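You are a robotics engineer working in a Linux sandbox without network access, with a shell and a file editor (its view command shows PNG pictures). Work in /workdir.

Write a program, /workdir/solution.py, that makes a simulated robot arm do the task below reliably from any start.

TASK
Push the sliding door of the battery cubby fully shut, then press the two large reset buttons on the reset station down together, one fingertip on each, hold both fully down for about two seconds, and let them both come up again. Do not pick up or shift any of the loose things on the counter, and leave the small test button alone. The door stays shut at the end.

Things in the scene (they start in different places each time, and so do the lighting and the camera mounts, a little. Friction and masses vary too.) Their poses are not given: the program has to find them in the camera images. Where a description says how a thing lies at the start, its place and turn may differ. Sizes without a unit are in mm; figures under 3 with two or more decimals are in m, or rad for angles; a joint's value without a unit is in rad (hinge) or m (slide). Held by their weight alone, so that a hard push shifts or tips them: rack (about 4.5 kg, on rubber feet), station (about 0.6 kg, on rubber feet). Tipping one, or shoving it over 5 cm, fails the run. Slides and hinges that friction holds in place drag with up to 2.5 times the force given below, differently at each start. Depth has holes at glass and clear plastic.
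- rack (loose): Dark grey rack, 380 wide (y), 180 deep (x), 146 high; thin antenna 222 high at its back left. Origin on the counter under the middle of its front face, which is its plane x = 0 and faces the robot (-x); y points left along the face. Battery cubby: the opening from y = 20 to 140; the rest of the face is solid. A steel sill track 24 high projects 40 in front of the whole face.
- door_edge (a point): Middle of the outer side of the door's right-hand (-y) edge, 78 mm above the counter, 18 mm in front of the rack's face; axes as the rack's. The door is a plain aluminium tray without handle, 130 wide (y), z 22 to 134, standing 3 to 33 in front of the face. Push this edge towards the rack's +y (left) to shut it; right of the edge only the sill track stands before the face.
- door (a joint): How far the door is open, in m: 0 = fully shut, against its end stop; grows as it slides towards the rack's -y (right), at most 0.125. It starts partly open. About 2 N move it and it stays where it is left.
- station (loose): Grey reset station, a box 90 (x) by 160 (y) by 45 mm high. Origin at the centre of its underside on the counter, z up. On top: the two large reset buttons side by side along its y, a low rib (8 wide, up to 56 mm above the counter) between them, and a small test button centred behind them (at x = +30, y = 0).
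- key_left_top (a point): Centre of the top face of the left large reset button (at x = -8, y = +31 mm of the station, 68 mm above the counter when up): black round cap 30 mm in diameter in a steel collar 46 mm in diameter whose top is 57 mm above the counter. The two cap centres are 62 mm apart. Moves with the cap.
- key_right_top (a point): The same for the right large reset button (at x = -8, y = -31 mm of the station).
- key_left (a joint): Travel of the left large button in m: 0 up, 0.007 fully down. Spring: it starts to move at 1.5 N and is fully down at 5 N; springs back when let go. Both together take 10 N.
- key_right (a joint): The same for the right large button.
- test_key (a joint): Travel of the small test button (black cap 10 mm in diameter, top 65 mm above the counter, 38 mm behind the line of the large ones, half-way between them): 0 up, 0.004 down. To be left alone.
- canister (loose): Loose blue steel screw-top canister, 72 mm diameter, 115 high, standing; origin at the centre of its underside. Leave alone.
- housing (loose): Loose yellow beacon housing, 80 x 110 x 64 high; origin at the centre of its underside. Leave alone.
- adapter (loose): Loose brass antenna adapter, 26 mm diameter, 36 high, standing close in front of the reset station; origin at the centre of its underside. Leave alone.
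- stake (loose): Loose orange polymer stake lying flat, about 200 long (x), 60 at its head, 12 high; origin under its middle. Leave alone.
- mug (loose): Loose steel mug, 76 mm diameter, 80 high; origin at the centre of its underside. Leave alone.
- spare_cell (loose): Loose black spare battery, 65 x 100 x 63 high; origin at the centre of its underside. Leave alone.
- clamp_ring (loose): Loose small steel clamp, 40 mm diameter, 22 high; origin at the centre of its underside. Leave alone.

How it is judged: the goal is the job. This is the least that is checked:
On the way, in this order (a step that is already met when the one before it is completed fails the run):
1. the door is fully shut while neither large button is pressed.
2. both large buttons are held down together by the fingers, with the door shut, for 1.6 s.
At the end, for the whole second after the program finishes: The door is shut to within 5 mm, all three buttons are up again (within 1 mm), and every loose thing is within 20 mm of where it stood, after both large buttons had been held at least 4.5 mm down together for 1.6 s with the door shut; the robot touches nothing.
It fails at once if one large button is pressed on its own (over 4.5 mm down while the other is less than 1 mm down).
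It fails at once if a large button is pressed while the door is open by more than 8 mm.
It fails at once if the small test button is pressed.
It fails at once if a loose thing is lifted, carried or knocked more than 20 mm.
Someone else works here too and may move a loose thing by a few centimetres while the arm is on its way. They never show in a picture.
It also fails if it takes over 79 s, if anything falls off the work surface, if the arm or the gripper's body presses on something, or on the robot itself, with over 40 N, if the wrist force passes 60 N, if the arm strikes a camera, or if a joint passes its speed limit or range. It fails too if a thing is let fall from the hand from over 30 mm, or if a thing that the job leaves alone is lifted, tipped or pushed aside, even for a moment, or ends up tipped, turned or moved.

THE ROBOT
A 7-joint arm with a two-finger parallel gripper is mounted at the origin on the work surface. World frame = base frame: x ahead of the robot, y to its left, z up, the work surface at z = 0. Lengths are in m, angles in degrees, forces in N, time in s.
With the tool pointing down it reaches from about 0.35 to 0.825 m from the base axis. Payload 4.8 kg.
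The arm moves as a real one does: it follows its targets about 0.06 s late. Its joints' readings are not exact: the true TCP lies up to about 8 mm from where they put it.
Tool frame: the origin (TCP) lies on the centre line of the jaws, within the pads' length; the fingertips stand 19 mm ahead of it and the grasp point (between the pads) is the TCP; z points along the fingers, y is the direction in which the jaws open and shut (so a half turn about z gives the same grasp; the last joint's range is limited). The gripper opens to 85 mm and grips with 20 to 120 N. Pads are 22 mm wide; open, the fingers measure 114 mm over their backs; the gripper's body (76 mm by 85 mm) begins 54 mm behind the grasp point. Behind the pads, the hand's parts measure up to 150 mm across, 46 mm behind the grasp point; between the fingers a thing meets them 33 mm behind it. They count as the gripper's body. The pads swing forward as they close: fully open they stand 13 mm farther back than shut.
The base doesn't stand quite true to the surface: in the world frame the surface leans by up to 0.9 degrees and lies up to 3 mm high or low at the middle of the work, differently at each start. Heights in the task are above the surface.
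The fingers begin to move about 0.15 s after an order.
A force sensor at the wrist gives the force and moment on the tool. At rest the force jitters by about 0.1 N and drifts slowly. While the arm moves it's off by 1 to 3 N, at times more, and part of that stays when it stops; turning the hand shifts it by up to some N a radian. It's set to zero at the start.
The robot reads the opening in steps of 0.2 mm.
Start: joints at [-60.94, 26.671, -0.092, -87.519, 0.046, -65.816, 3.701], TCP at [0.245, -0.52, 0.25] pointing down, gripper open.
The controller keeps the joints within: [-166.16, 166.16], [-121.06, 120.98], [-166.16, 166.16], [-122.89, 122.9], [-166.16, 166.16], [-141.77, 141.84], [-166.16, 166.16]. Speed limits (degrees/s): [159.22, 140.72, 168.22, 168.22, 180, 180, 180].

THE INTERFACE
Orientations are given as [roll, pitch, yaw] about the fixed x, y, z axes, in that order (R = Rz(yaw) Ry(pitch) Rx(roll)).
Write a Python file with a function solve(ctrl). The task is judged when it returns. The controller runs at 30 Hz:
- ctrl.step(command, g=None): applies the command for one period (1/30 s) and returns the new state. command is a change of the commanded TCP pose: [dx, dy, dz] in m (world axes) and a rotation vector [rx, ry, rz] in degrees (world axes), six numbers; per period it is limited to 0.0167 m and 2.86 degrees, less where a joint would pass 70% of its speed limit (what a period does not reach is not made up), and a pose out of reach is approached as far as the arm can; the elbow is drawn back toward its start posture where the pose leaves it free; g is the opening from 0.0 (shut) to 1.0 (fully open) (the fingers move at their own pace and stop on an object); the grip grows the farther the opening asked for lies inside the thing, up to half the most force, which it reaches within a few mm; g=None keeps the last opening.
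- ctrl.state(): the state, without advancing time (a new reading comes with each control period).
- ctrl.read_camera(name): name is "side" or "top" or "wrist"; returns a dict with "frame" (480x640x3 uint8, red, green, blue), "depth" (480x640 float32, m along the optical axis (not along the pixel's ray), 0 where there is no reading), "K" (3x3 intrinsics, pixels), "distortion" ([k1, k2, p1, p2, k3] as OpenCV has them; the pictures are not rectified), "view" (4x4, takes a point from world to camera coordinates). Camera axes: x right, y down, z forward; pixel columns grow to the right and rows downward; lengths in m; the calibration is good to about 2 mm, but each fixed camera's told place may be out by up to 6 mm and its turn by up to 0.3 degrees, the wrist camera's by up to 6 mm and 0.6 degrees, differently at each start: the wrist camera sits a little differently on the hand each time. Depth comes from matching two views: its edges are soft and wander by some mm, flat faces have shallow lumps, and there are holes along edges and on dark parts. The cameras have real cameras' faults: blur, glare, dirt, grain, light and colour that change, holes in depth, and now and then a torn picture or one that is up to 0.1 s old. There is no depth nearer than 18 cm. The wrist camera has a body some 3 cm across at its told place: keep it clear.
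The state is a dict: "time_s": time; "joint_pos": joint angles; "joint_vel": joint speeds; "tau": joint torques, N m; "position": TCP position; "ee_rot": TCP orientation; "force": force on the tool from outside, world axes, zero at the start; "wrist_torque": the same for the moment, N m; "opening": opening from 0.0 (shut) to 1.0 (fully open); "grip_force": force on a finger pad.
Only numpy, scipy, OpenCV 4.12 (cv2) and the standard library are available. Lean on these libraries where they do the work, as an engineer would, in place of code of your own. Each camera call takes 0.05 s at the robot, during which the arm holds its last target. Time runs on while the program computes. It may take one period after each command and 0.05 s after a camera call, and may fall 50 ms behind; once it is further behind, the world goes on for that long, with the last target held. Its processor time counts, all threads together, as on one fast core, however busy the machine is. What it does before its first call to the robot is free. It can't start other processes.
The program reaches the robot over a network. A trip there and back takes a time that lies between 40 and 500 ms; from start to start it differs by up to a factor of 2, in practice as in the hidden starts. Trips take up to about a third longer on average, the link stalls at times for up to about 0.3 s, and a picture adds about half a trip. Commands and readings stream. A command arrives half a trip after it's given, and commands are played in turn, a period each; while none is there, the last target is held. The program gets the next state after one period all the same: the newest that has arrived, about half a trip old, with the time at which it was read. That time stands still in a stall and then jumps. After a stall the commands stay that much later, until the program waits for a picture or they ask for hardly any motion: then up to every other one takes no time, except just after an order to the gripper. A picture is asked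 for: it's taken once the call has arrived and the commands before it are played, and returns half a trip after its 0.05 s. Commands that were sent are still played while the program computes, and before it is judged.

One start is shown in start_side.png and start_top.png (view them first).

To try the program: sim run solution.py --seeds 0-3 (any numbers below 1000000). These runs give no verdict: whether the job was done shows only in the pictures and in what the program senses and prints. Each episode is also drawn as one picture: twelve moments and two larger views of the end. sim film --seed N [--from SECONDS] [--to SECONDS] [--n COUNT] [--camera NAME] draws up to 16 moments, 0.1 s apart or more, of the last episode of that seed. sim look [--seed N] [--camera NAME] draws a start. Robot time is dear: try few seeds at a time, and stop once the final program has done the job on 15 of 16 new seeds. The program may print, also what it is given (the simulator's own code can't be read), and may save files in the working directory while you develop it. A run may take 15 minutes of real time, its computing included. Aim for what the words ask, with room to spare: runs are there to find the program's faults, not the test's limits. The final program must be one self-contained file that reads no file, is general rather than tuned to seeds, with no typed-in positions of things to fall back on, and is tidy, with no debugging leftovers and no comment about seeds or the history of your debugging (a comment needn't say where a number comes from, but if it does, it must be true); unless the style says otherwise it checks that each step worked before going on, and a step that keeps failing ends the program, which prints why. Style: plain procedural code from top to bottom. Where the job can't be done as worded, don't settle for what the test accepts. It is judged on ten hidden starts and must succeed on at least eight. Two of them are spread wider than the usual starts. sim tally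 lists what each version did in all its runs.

View /workdir/start_side.png

View /workdir/start_top.png

```bash
cd /workdir; ls -la; sim --help; sim run --help; sim look --help; sim film --help; nproc; python3 -c "import cv2,scipy,numpy;print(cv2.__version__,scipy.__version__,numpy.__version__)"; python3 -c "import matplotlib"
```

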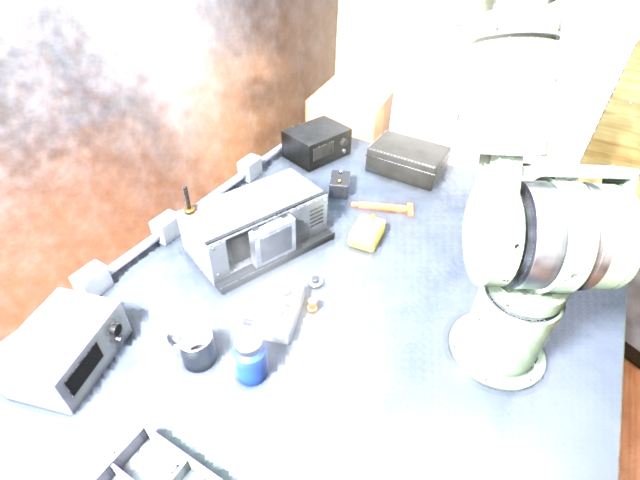

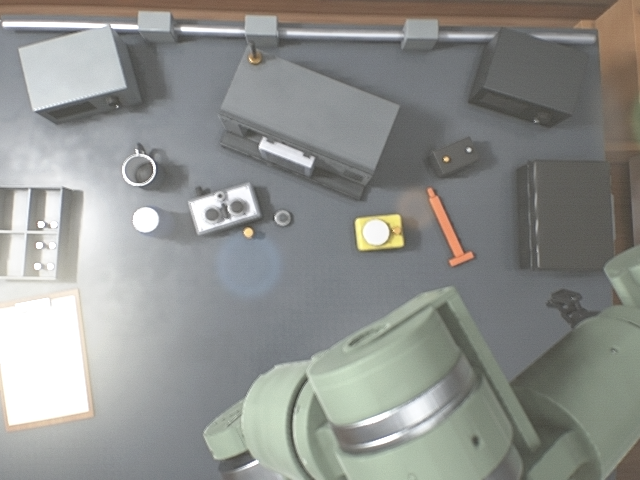

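```text
total 624
drwxr-xr-x  3 agent agent   4096 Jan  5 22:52 .
drwxr-xr-x 23 root  root    4096 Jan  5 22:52 ..
drwxr-xr-x  2 agent agent   4096 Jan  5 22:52 pics
-rw-r--r--  1 agent agent 218550 Jan  1  1970 start_side.png
-rw-r--r--  1 agent agent 404084 Jan  1  1970 start_top.png
usage: sim [-h] {run,look,film,tally} ...

positional arguments:
  {run,look,film,tally}

options:
  -h, --help            show this help message and exit
usage: sim run [-h] [--seeds SEEDS] [--film] program

positional arguments:
  program

options:
  -h, --help     show this help message and exit
  --seeds SEEDS
  --film
usage: sim look [-h] [--seed SEED] [--camera CAMERA]

options:
  -h, --help       show this help message and exit
  --seed SEED
  --camera CAMERA
usage: sim film [-h] [--seed SEED] [--from START] [--to STOP] [--n N]
                [--camera CAMERA]

options:
  -h, --help       show this help message and exit
  --seed SEED
  --from START
  --to STOP
  --n N
  --camera CAMERA
4
4.12.0 1.16.1 2.3.5
Traceback (most recent call last):
  File "<string>", line 1, in <module>
    import matplotlib
ModuleNotFoundError: No module named 'matplotlib'
```

```bash
cd /workdir; mkdir -p data; cat > probe.py <<'E'
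import numpy as np, pickle, time
def solve(ctrl):
    s=ctrl.state(); print(s)
    d={'s':s}
    for n in ['top','side','wrist']:
        d[n]=[ctrl.read_camera(n) for i in range(3 if n!='wrist' else 1)]
        print(n,ctrl.state()['time_s'],d[n][0]['K'],d[n][0]['distortion'],np.linalg.inv(d[n][0]['view']))
    pickle.dump(d,open('/workdir/data/p_%d.pkl'%(int(d['top'][0]['frame'].sum())%100000),'wb'))
    print('id',int(d['top'][0]['frame'].sum())%100000)
E
time sim run probe.py --seeds 0-5; ls data pics
```

```text
seed 0: ran (3.13 s)
  peaks (forces smoothed over 0.04 s; joint_speed as a share of its limit): {'wrist_N': 0.02, 'joint_speed': 0.0}
  printed:
    {'time_s': 0.0, 'joint_pos': array([-6.09395674e+01,  2.67118896e+01, -8.72839652e-02, -8.75591186e+01,
            4.94103290e-02, -6.58161041e+01,  3.70154029e+00]), 'joint_vel': array([-0.03520188, -0.0132938 , -0.04160124, -0.00472458,  0.00453252,
            0.04703163, -0.00668874]), 'tau': array([-4.43008950e-01, -9.54867141e+01, -4.58168571e+00,  2.75141323e+01,
           -1.23565465e+00,  3.42218244e-02,  4.55066848e-03]), 'position': array([ 0.24519659, -0.51959251,  0.24959783]), 'ee_rot': array([-1.79999822e+02,  8.72730511e-02, -6.47372044e+01]), 'force': array([0., 0., 0.]), 'wrist_torque': array([-0.0015593 , -0.00100861, -0.00234543]), 'grip_force': 0.0, 'opening': 0.9992974238875878}
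    top 0.7083 [[487.3   0.  311.8]
     [  0.  487.3 209.8]
     [  0.    0.    1. ]] [ 0.16 -0.22  0.    0.    0.  ] [[ 0.01102155 -0.99175595  0.12766622  0.32420517]
     [-0.99990436 -0.00986425  0.00969379 -0.03785103]
     [-0.00835455 -0.12776085 -0.99176981  1.23721021]
     [ 0.          0.          0.          1.        ]]
    side 1.5083 [[432.33   0.   318.2 ]
     [  0.   431.8  241.64]
     [  0.     0.     1.  ]] [-5.351e-02  6.217e-02  3.000e-05  8.800e-04 -2.040e-02] [[-0.8694478  -0.32398747  0.37295125  0.04058111]
     [-0.49396375  0.5819932  -0.64597503  0.72548197]
     [-0.00776727 -0.74586596 -0.66605077  0.85069597]
     [ 0.          0.          0.          1.        ]]
    wrist 1.7667 [[438.69333333   0.         319.5       ]
     [  0.         440.16       239.5       ]
     [  0.           0.           1.        ]] [-0.04146  0.055    0.       0.       0.     ] [[-9.04779759e-01 -4.11408101e-01 -1.10077074e-01  2.76821291e-01]
     [-4.25879058e-01  8.73557084e-01  2.35637538e-01 -5.76802426e-01]
     [-7.84584446e-04  2.60079595e-01 -9.65586862e-01  3.73495668e-01]
     [ 0.00000000e+00  0.00000000e+00  0.00000000e+00  1.00000000e+00]]
    id 80718
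seed 1: ran (2.76 s)
  peaks (forces smoothed over 0.04 s; joint_speed as a share of its limit): {'wrist_N': 0.04, 'joint_speed': 0.0}
  printed:
    {'time_s': 0.0, 'joint_pos': array([-6.09403868e+01,  2.67121239e+01, -8.79171549e-02, -8.75592178e+01,
            4.93207365e-02, -6.58156876e+01,  3.70122365e+00]), 'joint_vel': array([-0.02986356,  0.00223046,  0.04097527,  0.04313847,  0.01363907,
            0.03674174,  0.02353631]), 'tau': array([ 7.26918921e-01, -9.57008193e+01, -4.12392920e+00,  2.74855494e+01,
           -1.18426908e+00,  2.86711399e-02,  4.52045929e-03]), 'position': array([ 0.24518326, -0.51959909,  0.24959567]), 'ee_rot': array([ 1.79999818e+02,  8.71659964e-02, -6.47382366e+01]), 'force': array([0., 0., 0.]), 'wrist_torque': array([ 0.00231449, -0.00529545,  0.00156671]), 'grip_force': 0.0, 'opening': 0.9992974238875878}
    top 0.5667 [[487.3   0.  311.8]
     [  0.  487.3 209.8]
     [  0.    0.    1. ]] [ 0.16 -0.22  0.    0.    0.  ] [[ 0.01456186 -0.9926945   0.11977306  0.33835793]
     [-0.99954724 -0.01760629 -0.02439942 -0.00584609]
     [ 0.02632992 -0.11936353 -0.99250143  1.21811663]
     [ 0.          0.          0.          1.        ]]
    side 1.2 [[432.33   0.   318.2 ]
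     [  0.   431.8  241.64]
     [  0.     0.     1.  ]] [-5.351e-02  6.217e-02  3.000e-05  8.800e-04 -2.040e-02] [[-0.88270407 -0.31870362  0.34534262  0.06726583]
     [-0.46982659  0.58315245 -0.66271879  0.73068184]
     [ 0.00982348 -0.74723572 -0.66448647  0.84183286]
     [ 0.          0.          0.          1.        ]]
    wrist 1.4083 [[438.69333333   0.         319.5       ]
     [  0.         440.16       239.5       ]
     [  0.           0.           1.        ]] [-0.04146  0.055    0.       0.       0.     ] [[-9.04789347e-01 -4.11387174e-01 -1.10076474e-01  2.76805016e-01]
     [-4.25858697e-01  8.73566918e-01  2.35637877e-01 -5.76809745e-01]
     [-7.79234304e-04  2.60079665e-01 -9.65586848e-01  3.73496207e-01]
     [ 0.00000000e+00  0.00000000e+00  0.00000000e+00  1.00000000e+00]]
    id 87346
seed 2: ran (2.95 s)
  peaks (forces smoothed over 0.04 s; joint_speed as a share of its limit): {'wrist_N': 0.03, 'joint_speed': 0.0}
  printed:
    {'time_s': 0.0, 'joint_pos': array([-6.09389852e+01,  2.67120069e+01, -8.73076962e-02, -8.75591421e+01,
            4.93301920e-02, -6.58155861e+01,  3.70134900e+00]), 'joint_vel': array([ 0.02350115,  0.01971029,  0.03704879, -0.04020925,  0.00928901,
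            0.04953355,  0.00851682]), 'tau': array([-7.00564149e-01, -9.54418349e+01, -4.69164386e+00,  2.75199150e+01,
           -1.24554238e+00,  3.57149646e-02, -8.20798441e-04]), 'position': array([ 0.24520259, -0.51959272,  0.24959661]), 'ee_rot': array([-1.79999881e+02,  8.68911627e-02, -6.47364193e+01]), 'force': array([0., 0., 0.]), 'wrist_torque': array([ 0.0005829 ,  0.00304101, -0.00165625]), 'grip_force': 0.0, 'opening': 0.9992974238875878}
    top 0.6417 [[487.3   0.  311.8]
     [  0.  487.3 209.8]
     [  0.    0.    1. ]] [ 0.16 -0.22  0.    0.    0.  ] [[ 0.00243365 -0.99171727  0.128417    0.3178382 ]
     [-0.99916759  0.0028178   0.04069618 -0.04817239]
     [-0.04072096 -0.12840915 -0.9908849   1.21650511]
     [ 0.          0.          0.          1.        ]]
    side 1.35 [[432.33   0.   318.2 ]
     [  0.   431.8  241.64]
     [  0.     0.     1.  ]] [-5.351e-02  6.217e-02  3.000e-05  8.800e-04 -2.040e-02] [[-0.86106118 -0.33894199  0.37906724  0.03959526]
     [-0.50847444  0.56623703 -0.64871363  0.73207111]
     [ 0.00523438 -0.75132812 -0.65990807  0.85173224]
     [ 0.          0.          0.          1.        ]]
    wrist 1.5833 [[438.69333333   0.         319.5       ]
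     [  0.         440.16       239.5       ]
     [  0.           0.           1.        ]] [-0.04146  0.055    0.       0.       0.     ] [[-9.04777586e-01 -4.11412922e-01 -1.10076916e-01  2.76819719e-01]
     [-4.25883672e-01  8.73554859e-01  2.35637448e-01 -5.76803459e-01]
     [-7.86066137e-04  2.60079443e-01 -9.65586902e-01  3.73496977e-01]
     [ 0.00000000e+00  0.00000000e+00  0.00000000e+00  1.00000000e+00]]
    id 72118
seed 3: ran (3.32 s)
  peaks (forces smoothed over 0.04 s; joint_speed as a share of its limit): {'wrist_N': 0.09, 'joint_speed': 0.0}
  printed:
    {'time_s': 0.0, 'joint_pos': array([-6.09388559e+01,  2.67124866e+01, -8.71437123e-02, -8.75589038e+01,
            4.97364549e-02, -6.58156670e+01,  3.70139741e+00]), 'joint_vel': array([ 5.19730224e-03,  1.25719435e-02,  2.12518505e-05, -1.02328267e-02,
           -3.64582314e-02, -6.93309578e-02,  8.22540819e-03]), 'tau': array([-1.01745872e+00, -9.65853271e+01, -5.03870034e+00,  3.81472445e+01,
           -1.26276823e+00,  1.35346416e-03,  5.45770898e-03]), 'position': array([ 0.2452076 , -0.51959119,  0.24959272]), 'ee_rot': array([-1.79999460e+02,  8.72415908e-02, -6.47363581e+01]), 'force': array([0., 0., 0.]), 'wrist_torque': array([-0.0015404 , -0.00214143, -0.00327462]), 'grip_force': 0.0, 'opening': 0.9992974238875878}
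    top 0.7833 [[487.3   0.  311.8]
     [  0.  487.3 209.8]
     [  0.    0.    1. ]] [ 0.16 -0.22  0.    0.    0.  ] [[ 0.01499446 -0.99459685  0.10272423  0.33137882]
     [-0.9998491  -0.01401323  0.01026712 -0.04441018]
     [-0.00877214 -0.10286268 -0.99465689  1.24620012]
     [ 0.          0.          0.          1.        ]]
    side 1.6417 [[432.33   0.   318.2 ]
     [  0.   431.8  241.64]
     [  0.     0.     1.  ]] [-5.351e-02  6.217e-02  3.000e-05  8.800e-04 -2.040e-02] [[-0.87178926 -0.32451952  0.3669749   0.04539241]
     [-0.48986342  0.58385605 -0.64741482  0.73947406]
     [-0.00416177 -0.74417686 -0.66796967  0.82908193]
     [ 0.          0.          0.          1.        ]]
    wrist 1.9417 [[438.69333333   0.         319.5       ]
     [  0.         440.16       239.5       ]
     [  0.           0.           1.        ]] [-0.04146  0.055    0.       0.       0.     ] [[-9.04773729e-01 -4.11421214e-01 -1.10077628e-01  2.76829731e-01]
     [-4.25891861e-01  8.73550128e-01  2.35640187e-01 -5.76800850e-01]
     [-7.89045725e-04  2.60082216e-01 -9.65586153e-01  3.73492013e-01]
     [ 0.00000000e+00  0.00000000e+00  0.00000000e+00  1.00000000e+00]]
    id 12701
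seed 4: ran (3.33 s)
  peaks (forces smoothed over 0.04 s; joint_speed as a share of its limit): {'wrist_N': 0.02, 'joint_speed': 0.0}
  printed:
    {'time_s': 0.0, 'joint_pos': array([-6.09402592e+01,  2.67122729e+01, -8.77643377e-02, -8.75589043e+01,
            4.93642404e-02, -6.58157271e+01,  3.70107761e+00]), 'joint_vel': array([-0.01133331, -0.01579637, -0.00911068,  0.01163958,  0.02253106,
            0.00068094,  0.00054969]), 'tau': array([ 6.33400111e-01, -9.60523953e+01, -4.23336307e+00,  2.74300706e+01,
           -1.19493419e+00,  2.54800391e-02, -2.00142744e-03]), 'position': array([ 0.24518721, -0.51960001,  0.24959596]), 'ee_rot': array([ 1.79999934e+02,  8.70483453e-02, -6.47378439e+01]), 'force': array([0., 0., 0.]), 'wrist_torque': array([ 0.00608233, -0.00436858,  0.00653172]), 'grip_force': 0.0, 'opening': 0.9992974238875878}
    top 0.775 [[487.3   0.  311.8]
     [  0.  487.3 209.8]
     [  0.    0.    1. ]] [ 0.16 -0.22  0.    0.    0.  ] [[-2.71918295e-02 -9.92580737e-01  1.18507745e-01  3.50882043e-01]
     [-9.99629948e-01  2.70897860e-02 -2.47213601e-03 -3.27330592e-02]
     [-7.56554872e-04 -1.18531113e-01 -9.92950051e-01  1.24441733e+00]
     [ 0.00000000e+00  0.00000000e+00  0.00000000e+00  1.00000000e+00]]
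    side 1.625 [[432.33   0.   318.2 ]
     [  0.   431.8  241.64]
     [  0.     0.     1.  ]] [-5.351e-02  6.217e-02  3.000e-05  8.800e-04 -2.040e-02] [[-0.86418331 -0.32977959  0.38004294  0.04076182]
     [-0.50317247  0.56962178 -0.64988344  0.74369269]
     [-0.00216244 -0.75284557 -0.65819364  0.84039091]
     [ 0.          0.          0.          1.        ]]
    wrist 1.95 [[438.69333333   0.         319.5       ]
     [  0.         440.16       239.5       ]
     [  0.           0.           1.        ]] [-0.04146  0.055    0.       0.       0.     ] [[-9.04788173e-01 -4.11389758e-01 -1.10076466e-01  2.76807283e-01]
     [-4.25861189e-01  8.73565554e-01  2.35638431e-01 -5.76809777e-01]
     [-7.80228460e-04  2.60080161e-01 -9.65586714e-01  3.73495032e-01]
     [ 0.00000000e+00  0.00000000e+00  0.00000000e+00  1.00000000e+00]]
    id 15936
seed 5: ran (2.68 s)
  peaks (forces smoothed over 0.04 s; joint_speed as a share of its limit): {'wrist_N': 0.03, 'joint_speed': 0.0}
  printed:
    {'time_s': 0.0, 'joint_pos': array([-6.09391445e+01,  2.67116987e+01, -8.74657422e-02, -8.75594563e+01,
            4.95408667e-02, -6.58160303e+01,  3.70101963e+00]), 'joint_vel': array([-0.0141493 , -0.03354318,  0.03115809, -0.03090423,  0.0151301 ,
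            0.02465822, -0.00303742]), 'tau': array([-6.76328135e-01, -9.50806369e+01, -4.61243323e+00,  2.75672560e+01,
           -1.24590904e+00,  4.66192169e-02,  6.59820596e-03]), 'position': array([ 0.24519819, -0.51958883,  0.24959766]), 'ee_rot': array([-1.79999789e+02,  8.73481501e-02, -6.47364770e+01]), 'force': array([0., 0., 0.]), 'wrist_torque': array([-0.00051403,  0.00137589,  0.00220556]), 'grip_force': 0.0, 'opening': 0.9992974238875878}
    top 0.5417 [[487.3   0.  311.8]
     [  0.  487.3 209.8]
     [  0.    0.    1. ]] [ 0.16 -0.22  0.    0.    0.  ] [[-0.00689673 -0.992962    0.11823242  0.32742991]
     [-0.99995079  0.0076913   0.00626546 -0.04387104]
     [-0.00713073 -0.11818339 -0.99296618  1.24692651]
     [ 0.          0.          0.          1.        ]]
    side 1.1417 [[432.33   0.   318.2 ]
     [  0.   431.8  241.64]
     [  0.     0.     1.  ]] [-5.351e-02  6.217e-02  3.000e-05  8.800e-04 -2.040e-02] [[-0.88021333 -0.30884971  0.36032812  0.04702632]
     [-0.47413983  0.60493092 -0.63972651  0.7184627 ]
     [-0.02039427 -0.73394171 -0.67890621  0.86460515]
     [ 0.          0.          0.          1.        ]]
    wrist 1.3417 [[438.69333333   0.         319.5       ]
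     [  0.         440.16       239.5       ]
     [  0.           0.           1.        ]] [-0.04146  0.055    0.       0.       0.     ] [[-9.04778380e-01 -4.11411147e-01 -1.10077022e-01  2.76819448e-01]
     [-4.25881986e-01  8.73555882e-01  2.35636700e-01 -5.76802637e-01]
     [-7.85135090e-04  2.60078813e-01 -9.65587073e-01  3.73497857e-01]
     [ 0.00000000e+00  0.00000000e+00  0.00000000e+00  1.00000000e+00]]
    id 38922
6 run
data:
p_12701.pkl
p_15936.pkl
p_38922.pkl
p_72118.pkl
p_80718.pkl
p_87346.pkl

pics:

real	0m19.361s
user	0m0.029s
sys	0m0.024s
```

```bash
cd /workdir; i=0; for k in 80718 87346 72118 12701 15936 38922; do mv data/p_$k.pkl data/s$i.pkl; i=$((i+1)); done
cat > lib.py <<'E'
import numpy as np, cv2, pickle
def cloud(c):
    v,u=np.mgrid[:480,:640]
    n=cv2.undistortPoints(np.stack([u,v],-1).reshape(-1,1,2).astype(np.float32),c['K'],np.array(c['distortion'])).reshape(480,640,2)
    d=c['depth'];P=np.dstack([n*d[...,None],d]);T=np.linalg.inv(c['view'])
    P=P@T[:3,:3].T+T[:3,3];P[d<=0]=np.nan;return P
def zc(z,lo=-.01,hi=.16):
    im=cv2.applyColorMap(np.uint8(np.clip((np.nan_to_num(z)-lo)/(hi-lo),0,1)*255),cv2.COLORMAP_TURBO);im[np.isnan(z)]=0;return im
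E
cat > v.py <<'E'
from lib import *
for j in range(2):
  rows=[]
  for i in range(3*j,3*j+3):
    d=pickle.load(open(f'data/s{i}.pkl','rb'))
    c=d['top'][0];rows.append(np.hstack([c['frame'][...,::-1],zc(cloud(c)[...,2]),zc(cloud(d['side'][0])[...,2])]))
  cv2.imwrite(f'o{j}.png',np.vstack(rows))
c=d['wrist'][0];cv2.imwrite('o2.png',np.hstack([c['frame'][...,::-1],zc(cloud(c)[...,2])]))
from scipy.spatial.transform import Rotation as R
s=d['s'];T=np.eye(4);T[:3,:3]=R.from_euler('xyz',s['ee_rot'],degrees=True).as_matrix();T[:3,3]=s['position']
print(np.round(np.linalg.inv(T)@np.linalg.inv(c['view']),4))
E
python3 v.py
```

View /workdir/o0.png

View /workdir/o1.png

View /workdir/o2.png

```text
[[-1.000e-03 -9.660e-01 -2.586e-01  6.500e-02]
 [ 1.000e+00 -8.000e-04 -1.000e-03 -4.200e-03]
 [ 8.000e-04 -2.586e-01  9.660e-01 -1.240e-01]
 [ 0.000e+00  0.000e+00  0.000e+00  1.000e+00]]
```

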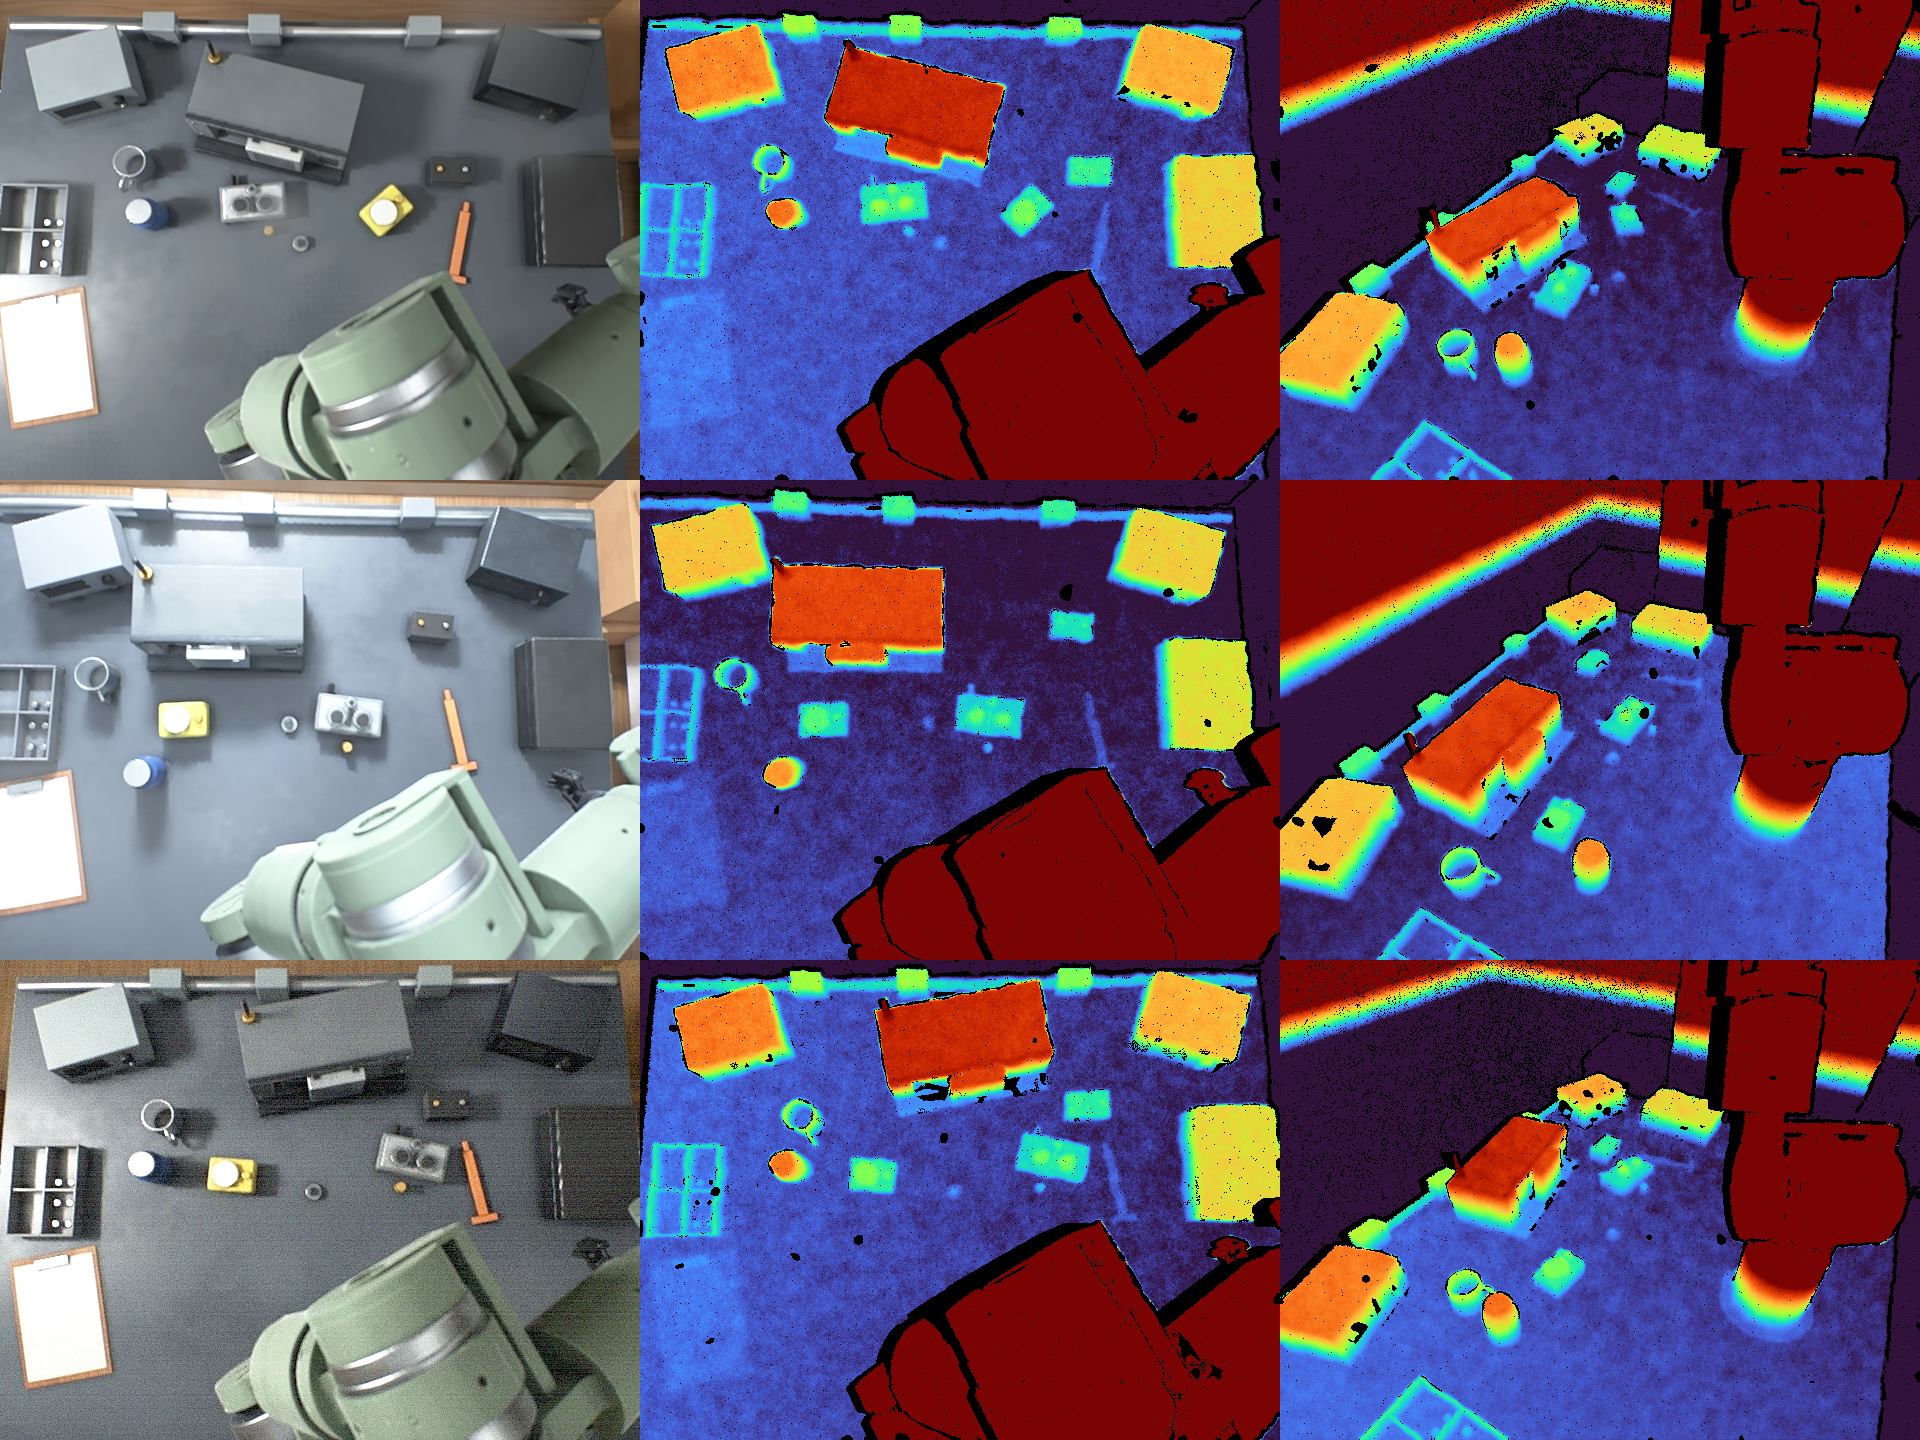

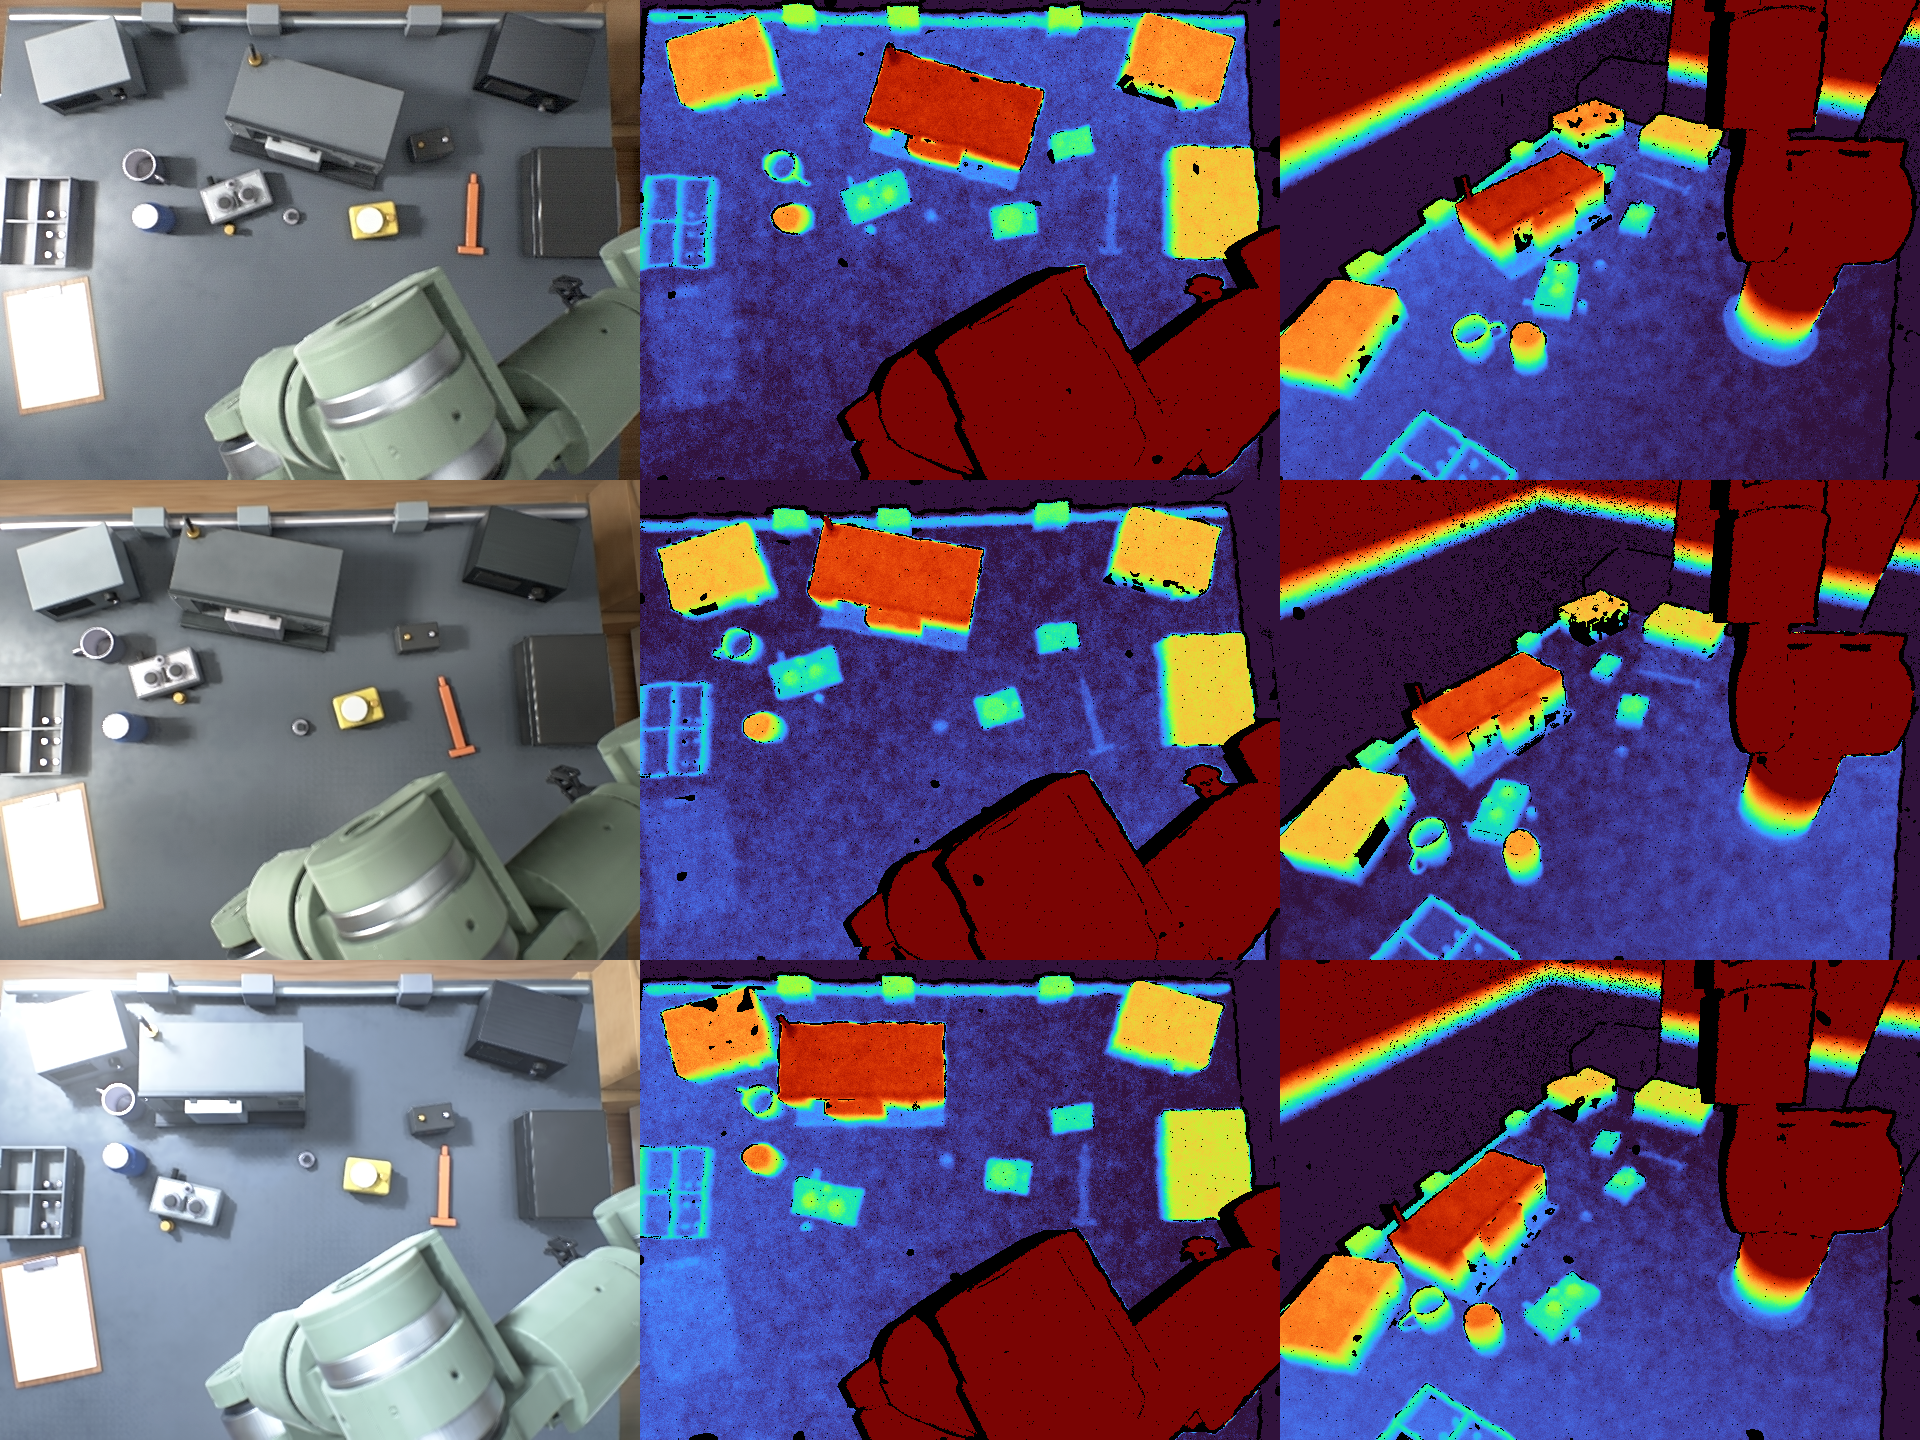

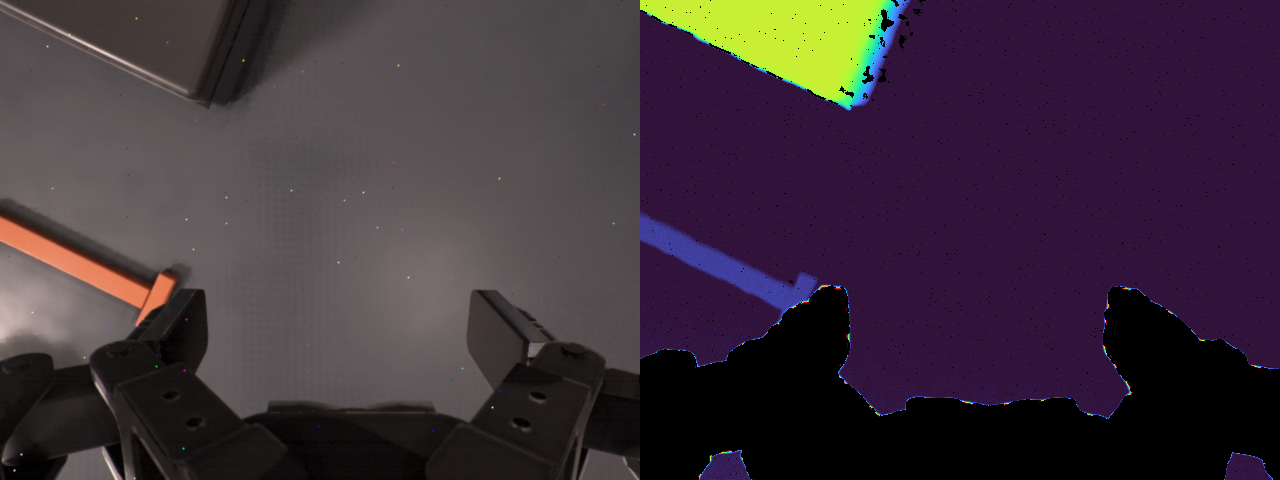

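```bash
cd /workdir; cat > base.py <<'E'
import cv2
import numpy as np
from scipy.spatial.transform import Rotation
cv2.setNumThreads(1)
PERIOD=1/30
def cloud(shot, stride=1):
    rows, cols = np.nonzero(shot["depth"][::stride, ::stride] > 0)
    rows, cols = rows*stride, cols*stride
    pixels = np.column_stack([cols, rows]).astype(np.float32)
    rays = cv2.undistortPoints(pixels[:, None], shot["K"], np.asarray(shot["distortion"]))[:, 0]
    local = np.column_stack([rays, np.ones(len(rays))]) * shot["depth"][rows, cols, None]
    pose = np.linalg.inv(shot["view"])
    return local @ pose[:3, :3].T + pose[:3, 3]
def fit_counter(points):
    points = points[np.abs(points[:, 2]) < 0.03][::7]
    design = np.column_stack([points[:, :2], np.ones(len(points))])
    keep = np.ones(len(points), bool)
    for band in (0.012, 0.008, 0.005, 0.005):
        plane = np.linalg.lstsq(design[keep], points[keep, 2], rcond=None)[0]
        keep = np.abs(design @ plane - points[:, 2]) < band
    return plane
def height_map(points, plane, corner, size, cell):
    shape = np.round(np.asarray(size)/cell).astype(int)
    ij = np.round((points[:, :2]-corner)/cell).astype(int)
    h = points[:, 2]-points[:, :2]@plane[:2]-plane[2]
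    ok = np.all((ij>=0)&(ij<shape),axis=1)&(h<0.18)&(h>-0.02)
    grid = np.full(shape, -1, np.float32)
    np.maximum.at(grid, tuple(ij[ok].T), h[ok].astype(np.float32))
    grid[grid<-.5]=np.nan
    return grid
def rack_shape(x,y):
    h=np.full(x.shape,np.nan)
    h[(x>-0.06)&(x<0.2)&(abs(y)<0.21)]=0
    h[(x>-0.04)&(x<0.0)&(abs(y)<0.19)]=0.024
    h[(x>-0.04)&(x<0.0)&(y>-0.115)&(y<0.15)]=np.nan
    h[(x>=0)&(x<0.18)&(abs(y)<0.19)]=0.146
    return h
def station_shape(x,y):
    h=np.full(x.shape,np.nan)
    h[(abs(x)<0.06)&(abs(y)<0.095)]=0
    h[(abs(x)<0.045)&(abs(y)<0.08)]=0.045
    r=np.hypot(x+0.008,abs(y)-0.031)
    h[r<0.023]=0.057;h[r<0.015]=0.068
    h[np.hypot(x-0.03,y)<0.005]=0.065
    return h
def match(grid,corner,cell,shape,radius,yaws,tol):
    n=int(radius/cell);gx,gy=np.mgrid[-n:n+1,-n:n+1]*cell
    best=(-9,);fits={}
    for yaw in yaws:
        c,s=np.cos(yaw),np.sin(yaw)
        m=shape(c*gx+s*gy,-s*gx+c*gy)
        sc=0
        for lv in np.unique(m[np.isfinite(m)]):
            if lv not in fits: fits[lv]=np.nan_to_num(np.maximum(1-((grid-lv)/tol)**2,-1)).astype(np.float32)
            sc=sc+cv2.filter2D(fits[lv],-1,(m==lv).astype(np.float32),borderType=cv2.BORDER_CONSTANT)
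        sc/=np.isfinite(m).sum()
        ij=np.unravel_index(sc.argmax(),sc.shape)
        if sc[ij]>best[0]: best=(sc[ij],*(corner+np.array(ij)*cell),yaw)
    return np.array(best)
def coarse(shots):
    P=np.vstack([cloud(c) for c in shots]);pl=fit_counter(P)
    corner=np.array([0.25,-0.6]);g=height_map(P,pl,corner,(0.85,1.2),0.005)
    yaws=np.radians(np.arange(-60,61,4))
    return pl,g,match(g,corner,.005,rack_shape,.3,yaws,.015),match(g,corner,.005,station_shape,.115,yaws,.012)
E
cat > v.py <<'E'
from base import *
import pickle,time
np.set_printoptions(precision=3,suppress=True)
for i in range(6):
    d=pickle.load(open(f'data/s{i}.pkl','rb'));t=time.time()
    pl,g,r,s=coarse(d['top'][:1]);print(pl,r,s,time.time()-t)
    P=cloud(d['top'][0]);k=np.argsort(P[:,2])[-200];print('  arm top',P[k])
    P=cloud(d['wrist'][0]);print('  wrist plane', np.median(P[:,2]-P[:,:2]@pl[:2]-pl[2]))
E
python3 v.py
```

```text
[-0.003  0.009  0.005] [ 0.683  0.625  0.08  -0.209] [0.516 0.495 0.12  0.14 ] 0.7175412178039551
  arm top [ 0.201 -0.12   0.841]
  wrist plane -0.0025638599343753175
[-0.013  0.005  0.   ] [0.675 0.57  0.18  0.   ] [ 0.47   0.42  -0.125 -0.07 ] 0.7040674686431885
  arm top [ 0.191 -0.122  0.833]
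  wrist plane 0.003940164668513459
[0.002 0.012 0.   ] [ 0.659  0.68  -0.045  0.209] [ 0.486  0.5   -0.245 -0.209] 0.7259972095489502
  arm top [ 0.207 -0.121  0.841]
  wrist plane -0.005294885504440607
[ 0.012  0.001 -0.005] [ 0.669  0.6   -0.01  -0.279] [0.531 0.485 0.16  0.419] 0.6938810348510742
  arm top [ 0.206 -0.127  0.843]
  wrist plane -0.0062593855154453055
[-0.01  -0.     0.001] [ 0.694  0.675  0.105 -0.209] [0.471 0.55  0.325 0.279] 0.7034356594085693
  arm top [ 0.216 -0.119  0.833]
  wrist plane -0.0019768132959658916
[-0.001  0.014 -0.   ] [0.673 0.625 0.17  0.   ] [ 0.529  0.395  0.27  -0.279] 0.6880307197570801
  arm top [ 0.188 -0.121  0.836]
  wrist plane -0.005533372195532072
```

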